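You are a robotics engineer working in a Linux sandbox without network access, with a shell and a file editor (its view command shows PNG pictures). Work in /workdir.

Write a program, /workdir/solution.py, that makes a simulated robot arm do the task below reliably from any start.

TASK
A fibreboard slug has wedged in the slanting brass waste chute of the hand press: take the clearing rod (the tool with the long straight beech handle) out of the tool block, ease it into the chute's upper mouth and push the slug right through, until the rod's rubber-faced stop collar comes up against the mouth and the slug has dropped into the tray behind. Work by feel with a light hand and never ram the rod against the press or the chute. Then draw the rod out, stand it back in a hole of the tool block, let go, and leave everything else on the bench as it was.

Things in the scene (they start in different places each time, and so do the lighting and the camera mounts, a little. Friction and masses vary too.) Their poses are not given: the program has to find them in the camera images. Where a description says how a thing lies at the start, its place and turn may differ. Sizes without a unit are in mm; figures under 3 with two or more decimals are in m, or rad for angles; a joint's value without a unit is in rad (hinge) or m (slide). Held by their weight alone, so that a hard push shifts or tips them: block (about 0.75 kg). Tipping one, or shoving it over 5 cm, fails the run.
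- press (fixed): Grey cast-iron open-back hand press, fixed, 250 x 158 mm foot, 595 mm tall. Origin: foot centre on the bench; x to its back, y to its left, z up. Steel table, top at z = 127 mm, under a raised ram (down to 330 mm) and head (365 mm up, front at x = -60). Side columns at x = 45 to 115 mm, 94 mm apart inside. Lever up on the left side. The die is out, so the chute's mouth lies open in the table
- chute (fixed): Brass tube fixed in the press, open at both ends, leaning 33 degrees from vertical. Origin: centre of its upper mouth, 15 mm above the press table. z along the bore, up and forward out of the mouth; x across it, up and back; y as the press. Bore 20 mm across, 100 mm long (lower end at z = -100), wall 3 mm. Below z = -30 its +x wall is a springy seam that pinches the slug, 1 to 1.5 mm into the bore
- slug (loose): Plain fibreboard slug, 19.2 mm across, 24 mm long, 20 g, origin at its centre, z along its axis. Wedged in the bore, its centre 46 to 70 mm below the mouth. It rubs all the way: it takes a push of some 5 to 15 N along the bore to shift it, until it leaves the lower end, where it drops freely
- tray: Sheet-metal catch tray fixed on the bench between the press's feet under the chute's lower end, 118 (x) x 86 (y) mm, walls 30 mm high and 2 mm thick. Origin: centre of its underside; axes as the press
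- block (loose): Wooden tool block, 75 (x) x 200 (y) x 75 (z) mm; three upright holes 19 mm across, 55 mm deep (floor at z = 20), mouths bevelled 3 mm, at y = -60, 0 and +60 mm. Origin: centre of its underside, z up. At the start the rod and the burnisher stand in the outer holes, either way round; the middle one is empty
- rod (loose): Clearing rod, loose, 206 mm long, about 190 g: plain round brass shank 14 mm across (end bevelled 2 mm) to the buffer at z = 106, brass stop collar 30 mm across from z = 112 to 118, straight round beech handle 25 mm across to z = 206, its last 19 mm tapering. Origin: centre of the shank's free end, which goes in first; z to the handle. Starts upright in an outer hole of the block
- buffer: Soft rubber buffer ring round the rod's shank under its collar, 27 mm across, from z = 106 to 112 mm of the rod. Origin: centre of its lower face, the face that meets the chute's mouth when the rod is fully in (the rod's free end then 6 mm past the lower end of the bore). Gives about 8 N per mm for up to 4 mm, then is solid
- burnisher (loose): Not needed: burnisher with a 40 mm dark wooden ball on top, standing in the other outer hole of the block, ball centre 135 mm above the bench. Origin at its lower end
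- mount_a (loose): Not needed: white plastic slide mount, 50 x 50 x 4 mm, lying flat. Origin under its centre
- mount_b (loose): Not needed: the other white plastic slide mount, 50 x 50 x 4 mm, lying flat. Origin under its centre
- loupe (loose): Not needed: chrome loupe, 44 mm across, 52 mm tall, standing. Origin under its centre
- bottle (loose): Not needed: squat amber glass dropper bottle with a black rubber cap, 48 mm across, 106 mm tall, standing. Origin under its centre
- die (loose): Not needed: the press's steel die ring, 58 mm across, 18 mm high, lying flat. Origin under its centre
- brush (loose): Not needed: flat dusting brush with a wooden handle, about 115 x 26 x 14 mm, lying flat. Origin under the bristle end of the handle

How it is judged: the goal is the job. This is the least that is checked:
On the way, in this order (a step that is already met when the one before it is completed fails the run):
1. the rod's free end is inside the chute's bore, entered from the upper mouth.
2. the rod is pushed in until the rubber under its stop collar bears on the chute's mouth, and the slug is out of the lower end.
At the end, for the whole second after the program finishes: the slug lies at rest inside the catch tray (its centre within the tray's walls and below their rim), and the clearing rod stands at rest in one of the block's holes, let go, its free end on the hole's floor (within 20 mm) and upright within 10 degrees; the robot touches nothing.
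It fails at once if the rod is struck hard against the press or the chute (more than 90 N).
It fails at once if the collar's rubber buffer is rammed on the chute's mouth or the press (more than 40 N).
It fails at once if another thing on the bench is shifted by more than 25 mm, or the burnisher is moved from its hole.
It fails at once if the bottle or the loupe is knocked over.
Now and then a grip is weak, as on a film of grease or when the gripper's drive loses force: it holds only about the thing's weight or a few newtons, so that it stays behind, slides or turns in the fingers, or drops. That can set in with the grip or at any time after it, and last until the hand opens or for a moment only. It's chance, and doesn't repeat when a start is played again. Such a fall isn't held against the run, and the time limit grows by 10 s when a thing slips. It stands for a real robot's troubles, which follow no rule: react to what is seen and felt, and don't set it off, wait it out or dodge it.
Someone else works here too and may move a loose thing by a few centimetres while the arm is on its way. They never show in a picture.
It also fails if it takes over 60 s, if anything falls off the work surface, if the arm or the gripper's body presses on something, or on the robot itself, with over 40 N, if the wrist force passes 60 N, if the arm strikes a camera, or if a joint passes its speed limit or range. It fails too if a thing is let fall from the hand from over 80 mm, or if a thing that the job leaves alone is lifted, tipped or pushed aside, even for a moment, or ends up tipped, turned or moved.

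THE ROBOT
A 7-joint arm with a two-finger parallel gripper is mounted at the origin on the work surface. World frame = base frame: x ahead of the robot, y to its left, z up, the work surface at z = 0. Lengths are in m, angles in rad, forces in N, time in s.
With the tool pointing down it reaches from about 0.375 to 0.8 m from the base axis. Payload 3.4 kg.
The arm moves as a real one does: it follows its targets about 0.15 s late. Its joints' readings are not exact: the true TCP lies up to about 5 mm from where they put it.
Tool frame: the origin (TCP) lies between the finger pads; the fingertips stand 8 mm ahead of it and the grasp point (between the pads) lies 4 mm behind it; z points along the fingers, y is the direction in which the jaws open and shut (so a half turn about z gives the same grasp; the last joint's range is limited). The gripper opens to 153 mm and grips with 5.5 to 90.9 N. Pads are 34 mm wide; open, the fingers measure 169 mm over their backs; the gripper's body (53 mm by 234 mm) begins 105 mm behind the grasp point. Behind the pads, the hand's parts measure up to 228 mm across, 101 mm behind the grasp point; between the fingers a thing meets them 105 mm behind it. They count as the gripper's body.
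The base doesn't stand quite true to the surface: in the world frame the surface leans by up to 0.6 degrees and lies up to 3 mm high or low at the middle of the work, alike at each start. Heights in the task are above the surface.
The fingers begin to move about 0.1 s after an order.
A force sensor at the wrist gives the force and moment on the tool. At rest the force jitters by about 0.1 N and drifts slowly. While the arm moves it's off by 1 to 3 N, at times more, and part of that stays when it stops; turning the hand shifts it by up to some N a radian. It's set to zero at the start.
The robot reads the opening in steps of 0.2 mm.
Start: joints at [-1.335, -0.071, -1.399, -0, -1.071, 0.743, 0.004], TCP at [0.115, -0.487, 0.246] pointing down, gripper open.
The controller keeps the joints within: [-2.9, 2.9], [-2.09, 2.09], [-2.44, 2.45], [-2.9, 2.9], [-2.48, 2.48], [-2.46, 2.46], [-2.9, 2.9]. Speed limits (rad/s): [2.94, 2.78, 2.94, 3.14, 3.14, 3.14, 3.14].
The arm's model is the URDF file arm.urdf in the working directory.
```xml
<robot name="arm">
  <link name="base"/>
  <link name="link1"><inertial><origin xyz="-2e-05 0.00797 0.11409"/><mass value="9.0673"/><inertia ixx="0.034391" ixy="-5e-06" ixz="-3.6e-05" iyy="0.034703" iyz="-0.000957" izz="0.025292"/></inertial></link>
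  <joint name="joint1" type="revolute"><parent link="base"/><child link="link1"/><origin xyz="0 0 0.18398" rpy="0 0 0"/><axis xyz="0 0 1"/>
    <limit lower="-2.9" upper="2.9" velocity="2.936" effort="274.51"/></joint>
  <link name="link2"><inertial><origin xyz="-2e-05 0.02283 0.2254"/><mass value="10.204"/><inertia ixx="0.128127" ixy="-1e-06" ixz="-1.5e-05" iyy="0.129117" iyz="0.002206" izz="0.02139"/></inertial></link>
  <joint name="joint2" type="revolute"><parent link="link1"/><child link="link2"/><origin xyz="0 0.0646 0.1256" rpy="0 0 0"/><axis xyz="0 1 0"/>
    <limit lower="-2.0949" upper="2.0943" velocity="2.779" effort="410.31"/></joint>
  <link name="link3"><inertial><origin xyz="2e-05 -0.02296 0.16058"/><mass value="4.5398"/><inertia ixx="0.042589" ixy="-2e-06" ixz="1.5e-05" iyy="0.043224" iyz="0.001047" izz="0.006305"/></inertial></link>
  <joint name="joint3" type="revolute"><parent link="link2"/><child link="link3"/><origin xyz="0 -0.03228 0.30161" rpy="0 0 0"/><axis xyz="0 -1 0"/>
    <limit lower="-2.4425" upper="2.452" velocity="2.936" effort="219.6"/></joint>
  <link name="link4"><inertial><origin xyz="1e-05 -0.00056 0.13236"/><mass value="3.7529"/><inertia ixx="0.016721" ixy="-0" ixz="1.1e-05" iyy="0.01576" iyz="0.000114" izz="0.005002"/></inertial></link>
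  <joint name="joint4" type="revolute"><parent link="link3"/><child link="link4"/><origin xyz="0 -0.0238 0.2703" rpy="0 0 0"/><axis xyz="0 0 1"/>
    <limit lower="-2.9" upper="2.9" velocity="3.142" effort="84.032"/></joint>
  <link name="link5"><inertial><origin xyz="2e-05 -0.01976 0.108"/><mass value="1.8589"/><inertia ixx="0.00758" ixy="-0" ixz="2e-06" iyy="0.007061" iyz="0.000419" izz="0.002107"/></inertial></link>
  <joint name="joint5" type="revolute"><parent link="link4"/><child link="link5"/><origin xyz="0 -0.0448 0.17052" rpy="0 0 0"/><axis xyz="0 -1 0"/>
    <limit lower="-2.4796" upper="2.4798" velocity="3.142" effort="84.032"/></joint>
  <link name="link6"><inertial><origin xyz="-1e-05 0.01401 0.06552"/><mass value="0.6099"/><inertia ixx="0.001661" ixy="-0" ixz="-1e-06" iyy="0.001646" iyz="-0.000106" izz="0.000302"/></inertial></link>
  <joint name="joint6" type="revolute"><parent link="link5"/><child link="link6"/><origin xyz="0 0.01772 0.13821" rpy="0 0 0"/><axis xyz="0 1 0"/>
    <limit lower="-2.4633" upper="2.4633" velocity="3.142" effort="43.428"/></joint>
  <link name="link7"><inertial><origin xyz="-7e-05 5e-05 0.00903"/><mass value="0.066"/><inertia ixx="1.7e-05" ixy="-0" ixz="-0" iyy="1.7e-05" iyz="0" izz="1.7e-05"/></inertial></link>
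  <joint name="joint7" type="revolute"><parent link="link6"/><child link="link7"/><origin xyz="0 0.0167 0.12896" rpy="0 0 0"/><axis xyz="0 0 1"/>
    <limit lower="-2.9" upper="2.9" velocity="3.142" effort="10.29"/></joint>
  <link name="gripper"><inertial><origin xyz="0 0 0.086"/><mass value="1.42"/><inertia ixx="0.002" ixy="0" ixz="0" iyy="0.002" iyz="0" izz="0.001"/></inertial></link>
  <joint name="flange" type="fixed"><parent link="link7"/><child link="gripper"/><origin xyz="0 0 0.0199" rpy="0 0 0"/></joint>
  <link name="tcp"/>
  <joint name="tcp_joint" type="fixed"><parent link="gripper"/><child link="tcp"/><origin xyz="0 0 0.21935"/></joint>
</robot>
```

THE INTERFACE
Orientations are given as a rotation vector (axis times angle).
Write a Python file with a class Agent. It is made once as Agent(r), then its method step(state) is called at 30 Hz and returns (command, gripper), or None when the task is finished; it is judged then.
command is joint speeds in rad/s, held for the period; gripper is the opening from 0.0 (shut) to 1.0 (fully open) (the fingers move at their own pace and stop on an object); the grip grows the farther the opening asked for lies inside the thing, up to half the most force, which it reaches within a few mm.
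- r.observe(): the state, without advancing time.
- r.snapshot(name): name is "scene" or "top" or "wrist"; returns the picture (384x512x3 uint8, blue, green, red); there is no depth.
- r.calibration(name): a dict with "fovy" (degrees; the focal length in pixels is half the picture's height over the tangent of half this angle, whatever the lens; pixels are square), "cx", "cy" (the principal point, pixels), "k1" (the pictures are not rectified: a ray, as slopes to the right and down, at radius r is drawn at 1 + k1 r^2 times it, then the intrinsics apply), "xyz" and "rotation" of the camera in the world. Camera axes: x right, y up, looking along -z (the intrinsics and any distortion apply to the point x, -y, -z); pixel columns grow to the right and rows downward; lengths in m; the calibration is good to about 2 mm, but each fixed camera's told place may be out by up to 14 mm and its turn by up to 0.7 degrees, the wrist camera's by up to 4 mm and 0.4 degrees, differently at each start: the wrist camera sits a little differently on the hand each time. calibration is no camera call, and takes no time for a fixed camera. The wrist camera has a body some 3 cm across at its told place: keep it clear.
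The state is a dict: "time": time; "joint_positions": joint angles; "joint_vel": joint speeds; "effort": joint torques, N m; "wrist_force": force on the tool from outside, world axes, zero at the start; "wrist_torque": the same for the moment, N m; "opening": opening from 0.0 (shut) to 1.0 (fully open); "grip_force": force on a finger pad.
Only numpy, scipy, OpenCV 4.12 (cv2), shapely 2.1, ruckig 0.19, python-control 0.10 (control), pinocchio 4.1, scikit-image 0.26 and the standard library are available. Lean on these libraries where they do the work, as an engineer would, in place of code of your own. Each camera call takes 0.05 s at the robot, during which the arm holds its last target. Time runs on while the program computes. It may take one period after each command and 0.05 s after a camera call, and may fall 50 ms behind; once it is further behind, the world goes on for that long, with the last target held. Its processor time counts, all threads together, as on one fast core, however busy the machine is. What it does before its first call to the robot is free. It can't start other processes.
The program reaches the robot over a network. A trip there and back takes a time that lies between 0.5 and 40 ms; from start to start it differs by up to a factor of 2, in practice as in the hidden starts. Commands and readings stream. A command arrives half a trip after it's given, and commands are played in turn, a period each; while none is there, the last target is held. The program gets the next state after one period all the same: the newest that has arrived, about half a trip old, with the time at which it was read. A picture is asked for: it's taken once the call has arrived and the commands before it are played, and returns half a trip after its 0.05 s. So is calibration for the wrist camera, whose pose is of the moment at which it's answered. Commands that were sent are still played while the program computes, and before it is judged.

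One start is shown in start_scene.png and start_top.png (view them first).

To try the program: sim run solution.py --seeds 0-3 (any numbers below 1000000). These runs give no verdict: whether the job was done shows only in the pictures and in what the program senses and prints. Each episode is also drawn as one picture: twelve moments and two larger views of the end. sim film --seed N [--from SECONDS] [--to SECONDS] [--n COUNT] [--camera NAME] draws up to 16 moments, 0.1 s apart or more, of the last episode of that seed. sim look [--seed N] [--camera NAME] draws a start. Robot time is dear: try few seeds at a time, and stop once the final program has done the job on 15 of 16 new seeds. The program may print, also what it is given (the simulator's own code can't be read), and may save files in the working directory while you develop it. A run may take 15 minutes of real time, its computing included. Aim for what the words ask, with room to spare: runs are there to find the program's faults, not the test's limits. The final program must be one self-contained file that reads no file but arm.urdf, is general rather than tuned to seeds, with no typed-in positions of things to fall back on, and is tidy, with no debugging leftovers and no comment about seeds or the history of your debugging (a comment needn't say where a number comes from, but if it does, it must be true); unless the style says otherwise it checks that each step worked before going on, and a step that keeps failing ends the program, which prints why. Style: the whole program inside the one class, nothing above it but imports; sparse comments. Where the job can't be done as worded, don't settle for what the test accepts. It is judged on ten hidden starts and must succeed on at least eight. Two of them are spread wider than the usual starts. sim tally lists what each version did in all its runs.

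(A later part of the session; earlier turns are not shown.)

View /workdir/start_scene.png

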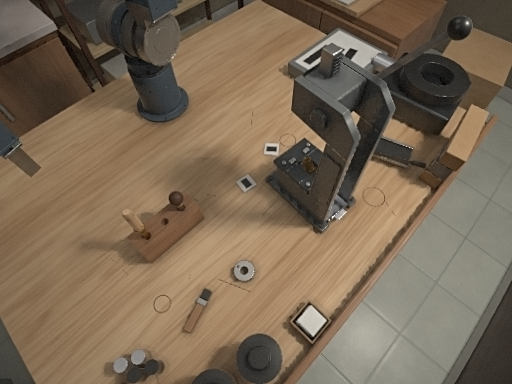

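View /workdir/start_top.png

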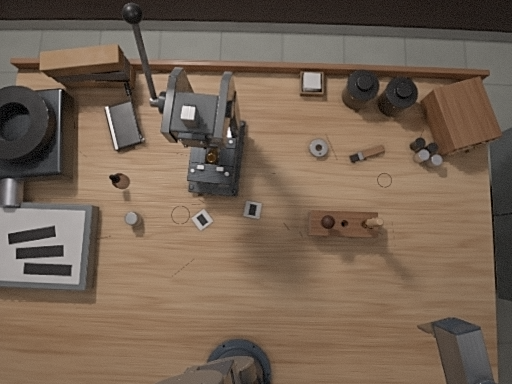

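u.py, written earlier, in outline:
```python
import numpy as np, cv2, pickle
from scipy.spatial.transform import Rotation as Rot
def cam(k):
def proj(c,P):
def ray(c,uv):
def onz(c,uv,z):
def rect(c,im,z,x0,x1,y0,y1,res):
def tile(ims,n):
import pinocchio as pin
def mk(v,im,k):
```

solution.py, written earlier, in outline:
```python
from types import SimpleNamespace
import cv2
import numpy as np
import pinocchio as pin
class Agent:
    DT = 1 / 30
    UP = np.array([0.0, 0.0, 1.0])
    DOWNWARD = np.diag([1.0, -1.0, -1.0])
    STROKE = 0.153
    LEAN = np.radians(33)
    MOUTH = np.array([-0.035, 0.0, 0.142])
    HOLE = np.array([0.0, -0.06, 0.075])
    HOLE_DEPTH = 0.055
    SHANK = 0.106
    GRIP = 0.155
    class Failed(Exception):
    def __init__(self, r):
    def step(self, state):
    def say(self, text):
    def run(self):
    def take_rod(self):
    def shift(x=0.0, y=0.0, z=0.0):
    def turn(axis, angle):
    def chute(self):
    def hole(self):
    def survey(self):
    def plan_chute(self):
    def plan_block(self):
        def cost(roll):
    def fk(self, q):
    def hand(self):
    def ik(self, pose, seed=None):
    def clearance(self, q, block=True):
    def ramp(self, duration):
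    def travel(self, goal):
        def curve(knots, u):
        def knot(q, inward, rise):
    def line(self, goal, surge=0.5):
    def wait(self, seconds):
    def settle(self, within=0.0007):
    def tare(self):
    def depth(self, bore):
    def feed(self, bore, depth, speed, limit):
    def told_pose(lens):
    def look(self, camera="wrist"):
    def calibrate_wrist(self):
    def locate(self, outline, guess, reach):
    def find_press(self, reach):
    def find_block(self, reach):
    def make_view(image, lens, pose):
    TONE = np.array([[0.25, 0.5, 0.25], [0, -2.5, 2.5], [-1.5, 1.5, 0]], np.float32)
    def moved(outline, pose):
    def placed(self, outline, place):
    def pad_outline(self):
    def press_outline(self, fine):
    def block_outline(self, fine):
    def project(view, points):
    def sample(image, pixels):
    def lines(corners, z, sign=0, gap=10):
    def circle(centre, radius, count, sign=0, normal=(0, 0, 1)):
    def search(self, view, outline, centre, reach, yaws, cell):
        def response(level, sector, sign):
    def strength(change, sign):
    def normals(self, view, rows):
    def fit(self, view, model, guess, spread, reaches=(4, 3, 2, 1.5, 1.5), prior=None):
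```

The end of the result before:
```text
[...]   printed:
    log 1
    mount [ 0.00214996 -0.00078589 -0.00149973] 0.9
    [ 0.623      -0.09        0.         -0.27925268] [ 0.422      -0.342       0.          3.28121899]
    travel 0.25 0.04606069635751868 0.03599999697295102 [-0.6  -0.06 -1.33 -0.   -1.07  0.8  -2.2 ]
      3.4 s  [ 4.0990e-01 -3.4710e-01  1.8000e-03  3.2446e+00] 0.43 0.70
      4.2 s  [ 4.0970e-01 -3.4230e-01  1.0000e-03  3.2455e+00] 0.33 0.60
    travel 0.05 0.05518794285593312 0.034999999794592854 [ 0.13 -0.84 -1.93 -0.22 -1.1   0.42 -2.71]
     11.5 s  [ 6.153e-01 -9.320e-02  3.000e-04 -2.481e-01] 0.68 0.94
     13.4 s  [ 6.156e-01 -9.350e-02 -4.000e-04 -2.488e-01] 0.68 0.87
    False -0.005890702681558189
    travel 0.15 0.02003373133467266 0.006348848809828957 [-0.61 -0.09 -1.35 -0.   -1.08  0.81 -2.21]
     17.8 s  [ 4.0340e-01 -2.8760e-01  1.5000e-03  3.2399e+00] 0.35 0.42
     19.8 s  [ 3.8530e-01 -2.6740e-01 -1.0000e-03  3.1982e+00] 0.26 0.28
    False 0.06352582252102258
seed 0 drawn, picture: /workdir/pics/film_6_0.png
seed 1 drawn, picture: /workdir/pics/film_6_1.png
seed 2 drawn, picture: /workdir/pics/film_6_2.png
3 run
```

```bash
cd /workdir; sed -i "s/s.n = len(glob.glob('d\/run_\*.pkl'))/s.n = '%05d' % (r.calibration('top')['cx'] * 1e5 % 1e5)/" tail.txt
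cat >> u.py <<'E'
def load(n):
    import solution
    L,S=pickle.load(open(f'd/run_{n}.pkl','rb'))
    class R:
        def observe(s): return S[0][2]['state']
    return solution.Agent(R()),L,S
def restore(a,s):
    for k,v in s[2].items(): setattr(a,k,pin.SE3(v) if getattr(v,'shape',0)==(4,4) else v)
    return a.make_view(s[1],a.lens,a.hand()*a.mount) if s[0]=='wrist' else a.make_view(s[1],s[3],a.told_pose(s[3]))
def label(im,t):
    im=im.copy(); cv2.putText(im,t,(3,14),0,.5,(0,255,255),1); return im
E
cat > shots.py <<'E'
from u import *
import sys
out=[]
for n in sys.argv[1:]:
    a,L,S=load(n)
    out+=[label(cv2.resize(s[1][110:280,160:330],None,fx=2,fy=2,interpolation=cv2.INTER_CUBIC),f"{n}:{i} {s[2]['state']['time']:.1f}") for i,s in enumerate(S) if s[0]=='wrist' and i>1]
cv2.imwrite('d/shots.png',tile(out,6))
E
cat > plot.py <<'E'
from u import *
import sys, matplotlib.pyplot as plt
N=sys.argv[1:]; f,A=plt.subplots(3*len(N),figsize=(18,6*len(N)))
for j,n in enumerate(N):
    n,*rg=n.split(':'); a,L,S=load(n)
    if rg: L=[l for l in L if float(rg[0])<l['state']['time']<float(rg[1])]
    t=[l['state']['time'] for l in L]; H=[a.fk(l['state']['joint_positions']) for l in L]
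    A[3*j].plot(t,[h.rotation.T@(l['state']['wrist_force']-(0 if l['zero'] is None else l['zero'])) for h,l in zip(H,L)]); A[3*j].set_title(n)
    A[3*j+1].plot(t,[1000*h.actInv(a.fk(l['q'])).translation for h,l in zip(H,L)]); A[3*j+1].set_ylim(-5,5)
    A[3*j+2].plot(t,[[l['state']['grip_force'],l['state']['opening']*153] for l in L]); A[3*j+2].set_ylim(0,60)
for x in A: x.grid()
plt.tight_layout(); plt.savefig('d/plot.png')
E
python shots.py 2 0 1; python plot.py 2 0 1
```

View /workdir/d/shots.png

View /workdir/d/plot.png

View /workdir/pics/film_6_2.png

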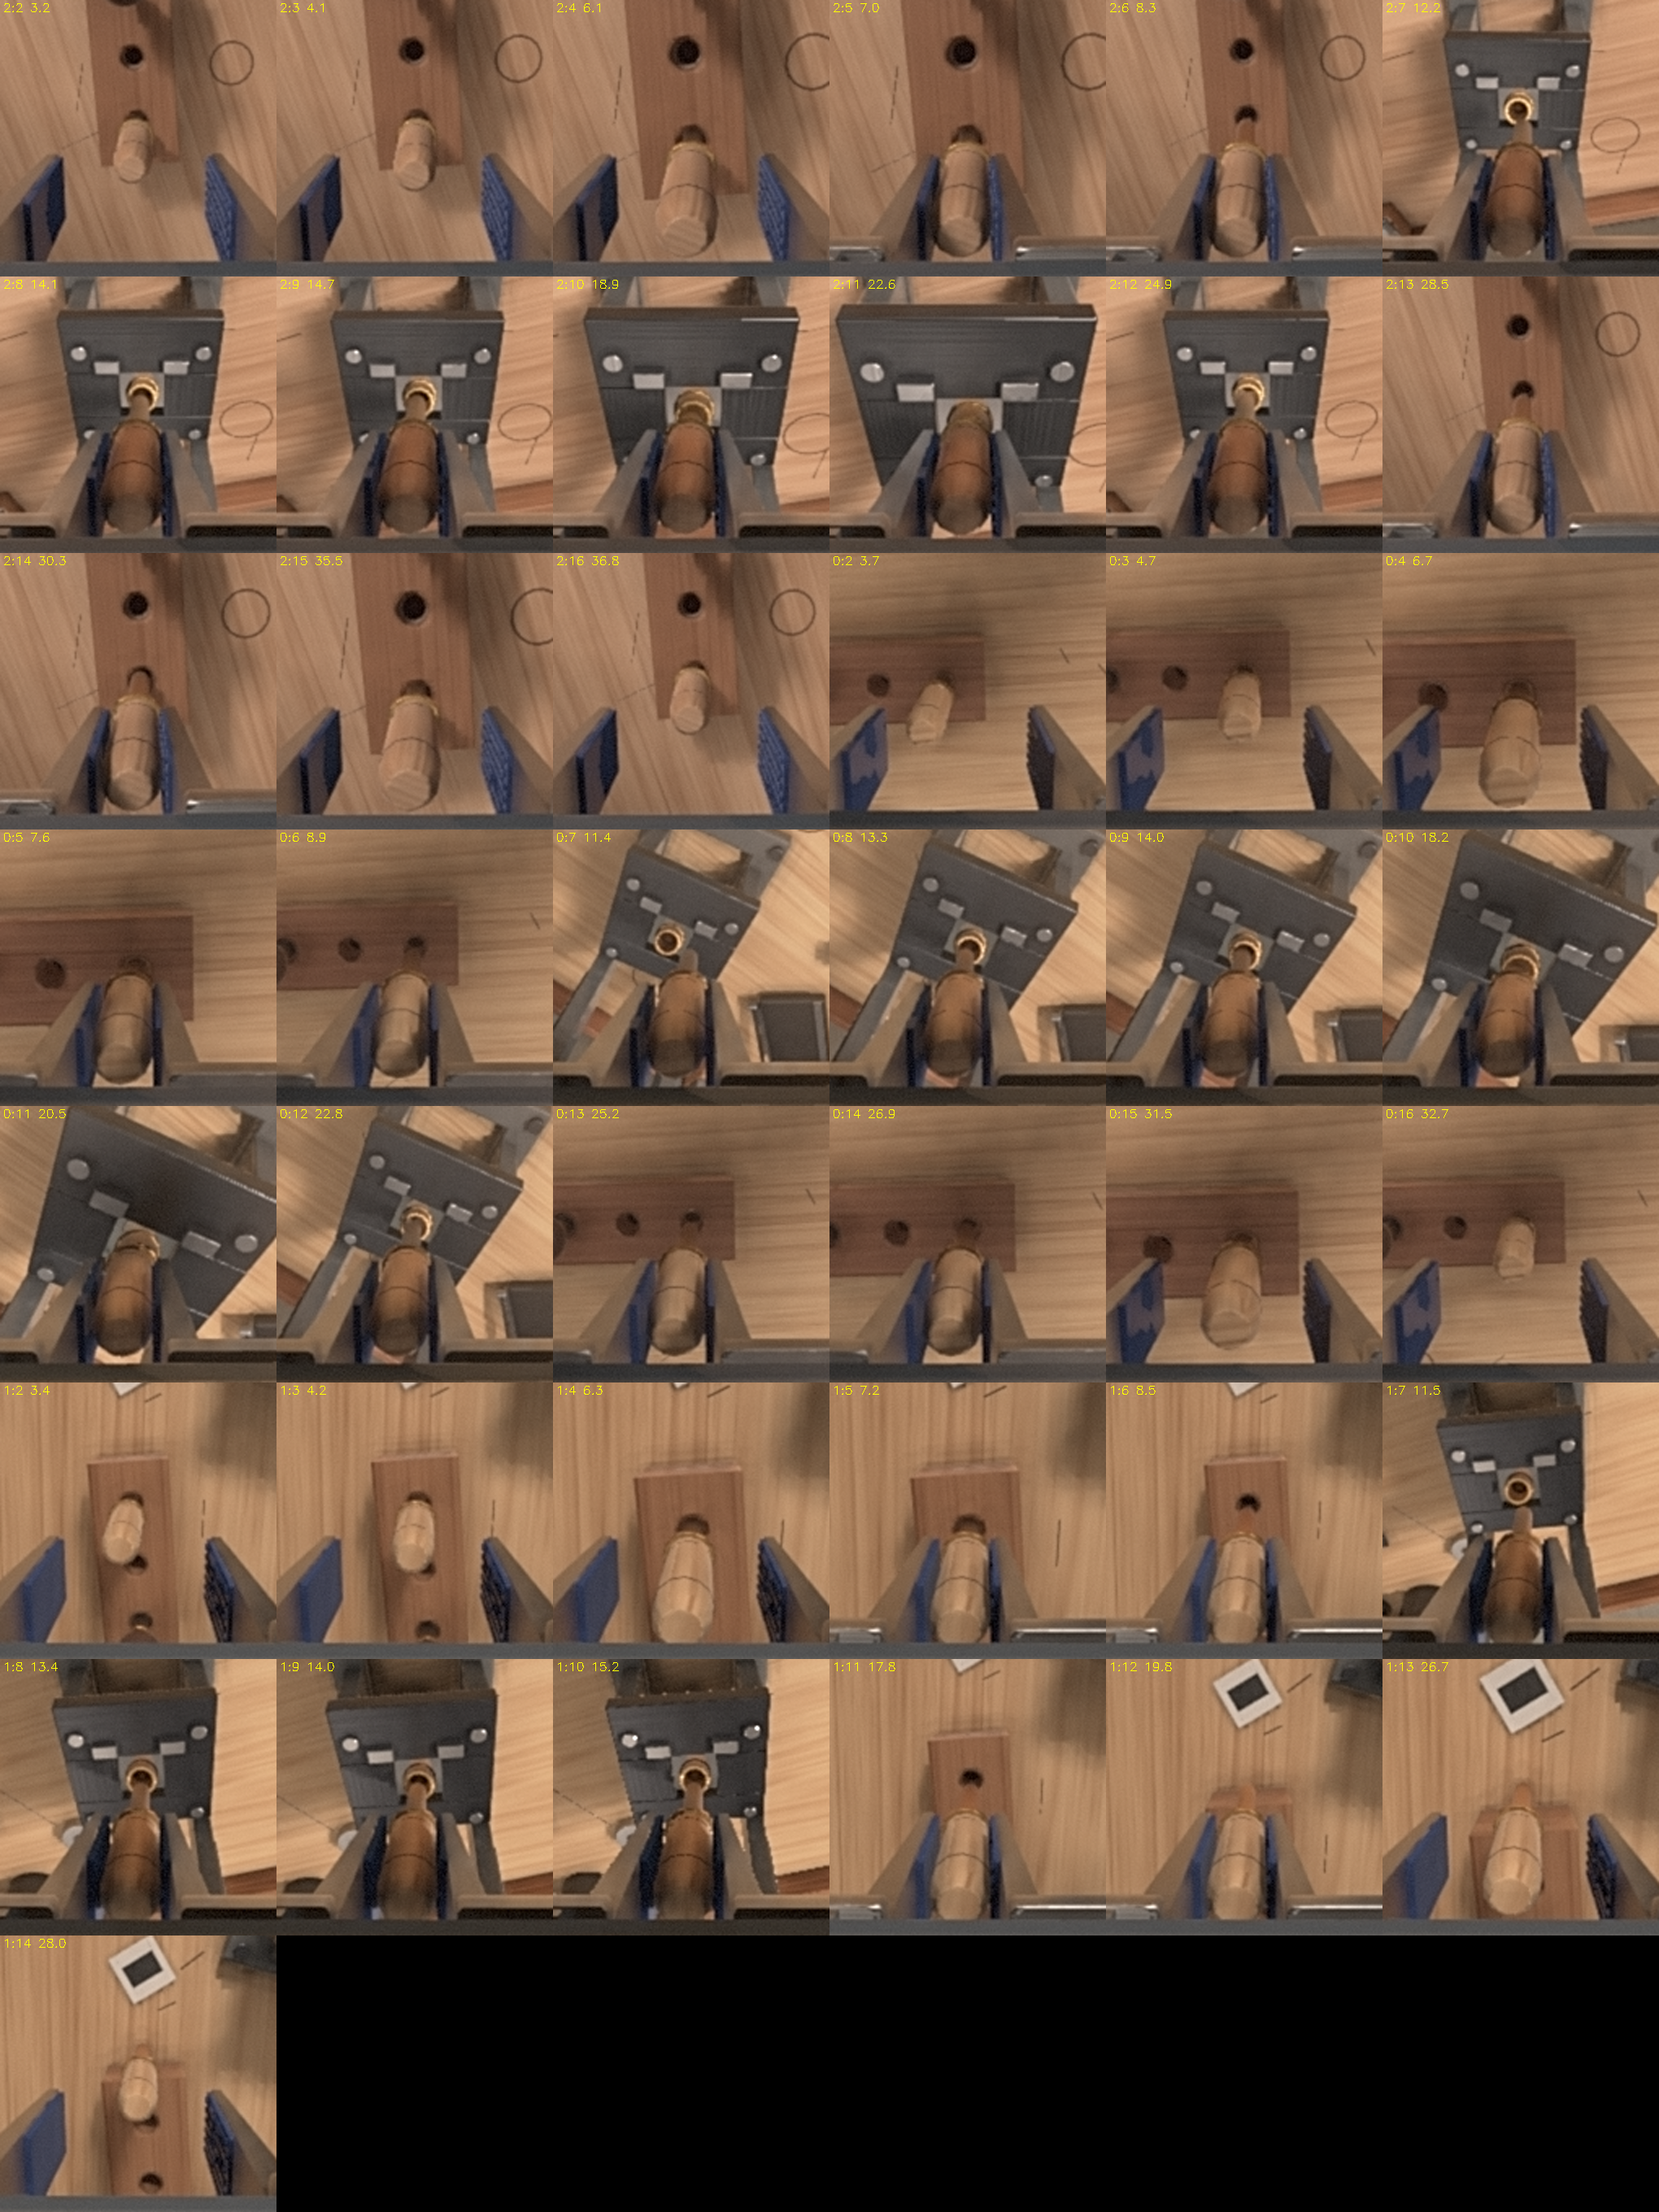

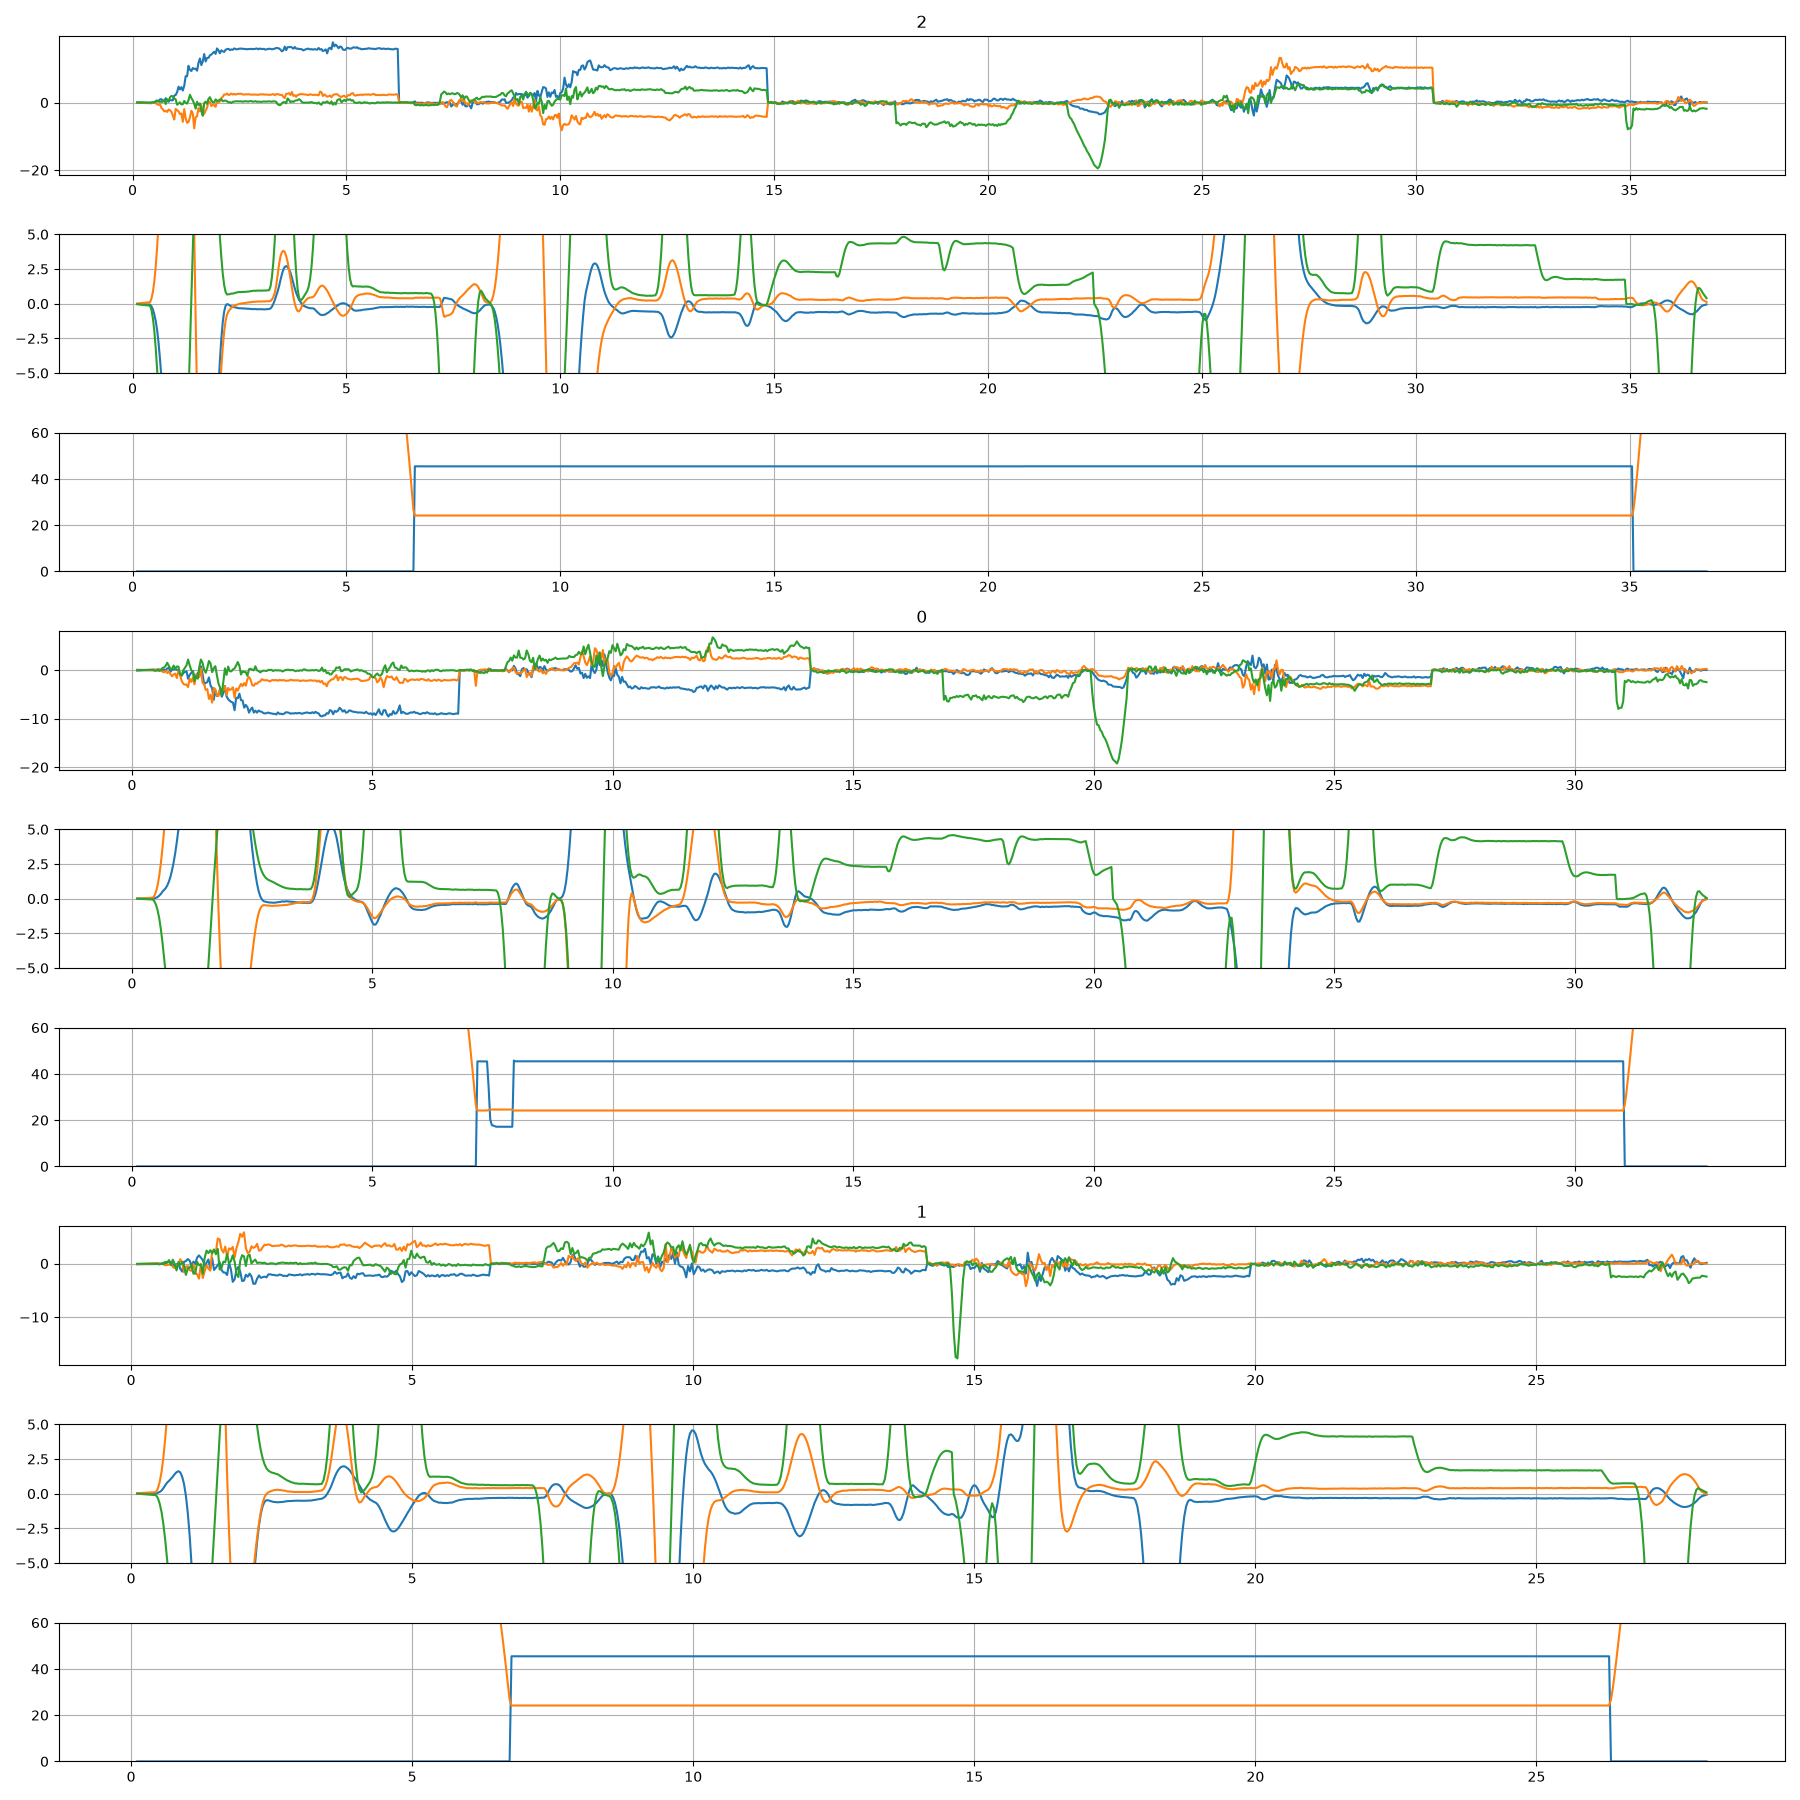

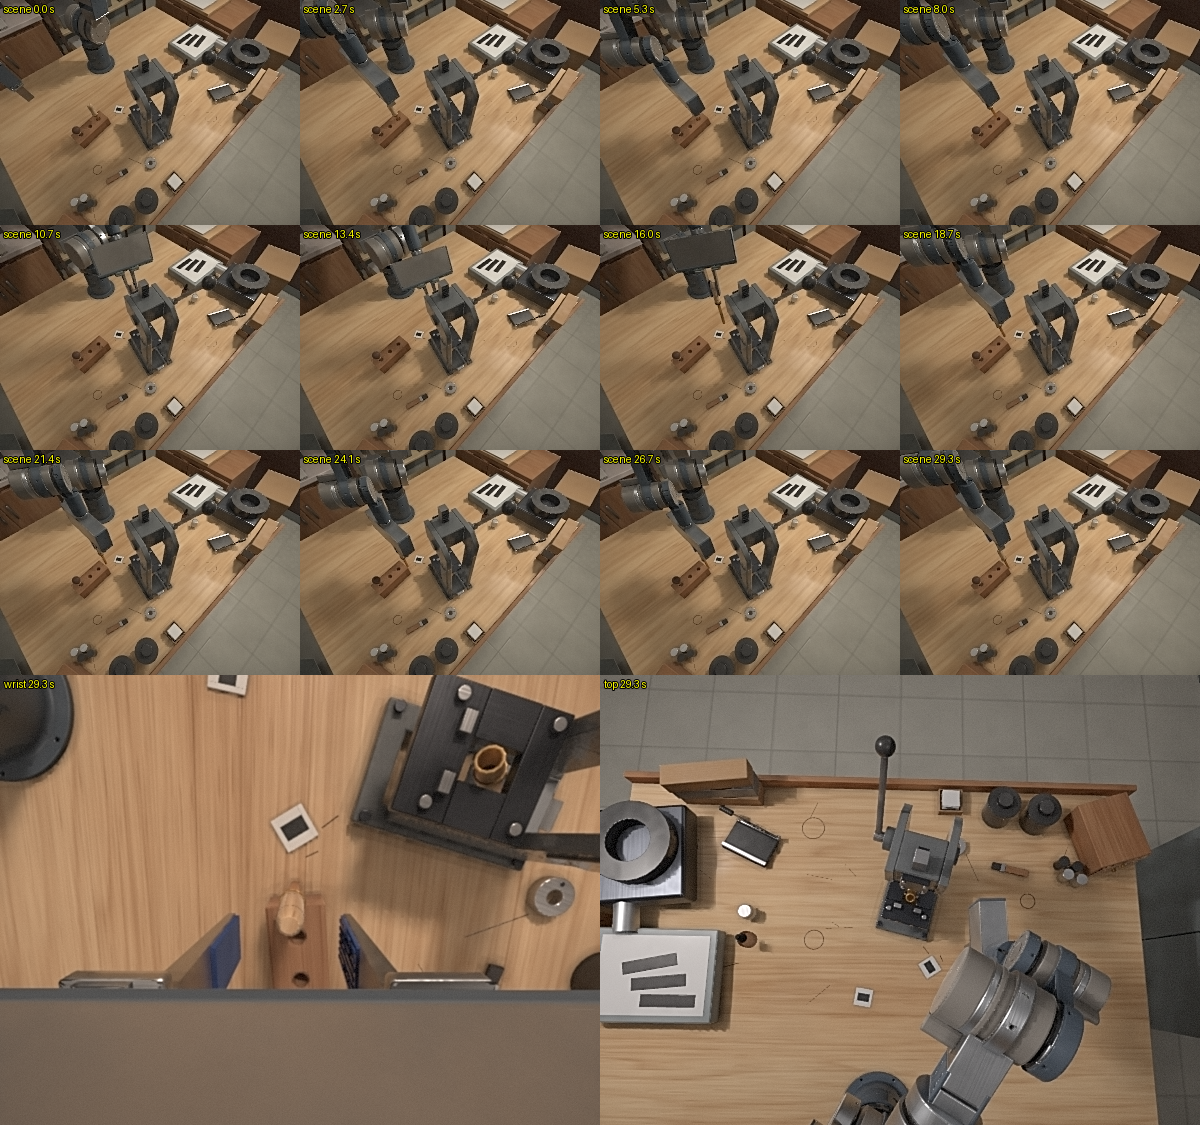

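```bash
cd /workdir; cat > a6.py <<'E'
from u import *
out=[]
for n,I in (('2',(4,6,7)),('0',(4,7,13)),('1',(4,7,12))):
    a,L,S=load(n)
    for i in I:
        v=restore(a,S[i]); rows=np.vstack([a.circle((0,0,155.7-z),r,24) for z,r in [(2,7),(118,15),(170,12.5),(206,9)]]); 
        out.append(draw(a,v,a.moved(rows,a.hand()),60,7,(243,218))[:,170:670])
    if n!='1':
      for i in range(7,13):
        v=restore(a,S[i]); o=a.press_outline(True); g=S[9][2]['press']; x,f=a.fit(v,lambda x:a.placed(o,x),g,[.01,.01,.01,.1]); print(n,i,x,f)
      for i in (2,3,4,5,6,13,14,15,16):
        v=restore(a,S[i]); o=a.block_outline(True); g=S[9][2]['block']; x,f=a.fit(v,lambda x:a.placed(o,x),g,[.01,.01,.01,.1]); print(n,i,x,f)
cv2.imwrite('d/t9.png',tile(out[:8],4))
E
python a6.py
```

View /workdir/d/t9.png

```text
2 7 [ 0.6567  0.1232  0.0013 -0.2922] 0.94077295
2 8 [ 0.6562  0.1238  0.0017 -0.2916] 0.8759893
2 9 [ 0.6563  0.1241  0.0017 -0.2911] 0.88135594
2 10 [ 0.6561  0.1248  0.0009 -0.2897] 0.83250904
2 11 [ 0.6555  0.1254  0.0015 -0.2913] 0.7355074
2 12 [ 0.6552  0.1242  0.0038 -0.2913] 0.8318209
2 2 [ 0.5018 -0.4121 -0.0011 -0.2583] 0.78803325
2 3 [ 0.5023 -0.4122 -0.0011 -0.2589] 0.75538164
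2 4 [ 0.5029 -0.4118 -0.0011 -0.258 ] 0.7413061
2 5 [ 0.5025 -0.4102 -0.0061 -0.2575] 0.69384
2 6 [ 0.5013 -0.4103 -0.0079 -0.2595] 0.77223116
2 13 [ 0.5014 -0.4104 -0.0078 -0.2593] 0.7786601
2 14 [ 0.5023 -0.4124  0.0004 -0.2564] 0.70416695
2 15 [ 0.5029 -0.4118 -0.0011 -0.2589] 0.7018855
2 16 [ 0.5017 -0.4119 -0.0013 -0.2599] 0.7193851
0 7 [ 0.6549  0.1646 -0.0001  0.27  ] 0.8757062
0 8 [0.6538 0.1649 0.0001 0.2715] 0.87467104
0 9 [ 0.6541  0.1652 -0.      0.2714] 0.8658094
0 10 [ 0.6537  0.1657 -0.0004  0.272 ] 0.7828128
0 11 [0.6528 0.1658 0.0007 0.2723] 0.6842949
0 12 [0.6527 0.1646 0.0022 0.2712] 0.8304376
0 2 [ 0.4252 -0.3762  0.0018  3.1063] 0.6802401
0 3 [ 0.4255 -0.3762  0.0009  3.106 ] 0.78887236
0 4 [ 0.4254 -0.3756  0.0003  3.1074] 0.7120621
0 5 [ 0.4255 -0.3755  0.0003  3.1077] 0.6987717
0 6 [ 0.4252 -0.3762  0.0007  3.1068] 0.79039544
0 13 [ 0.4254 -0.3763  0.0006  3.1057] 0.80853
0 14 [ 0.4251 -0.3761  0.0018  3.1081] 0.75436187
0 15 [ 0.4255 -0.3755  0.0005  3.1076] 0.7312384
0 16 [ 0.4253 -0.3762  0.0006  3.1057] 0.79956156
```

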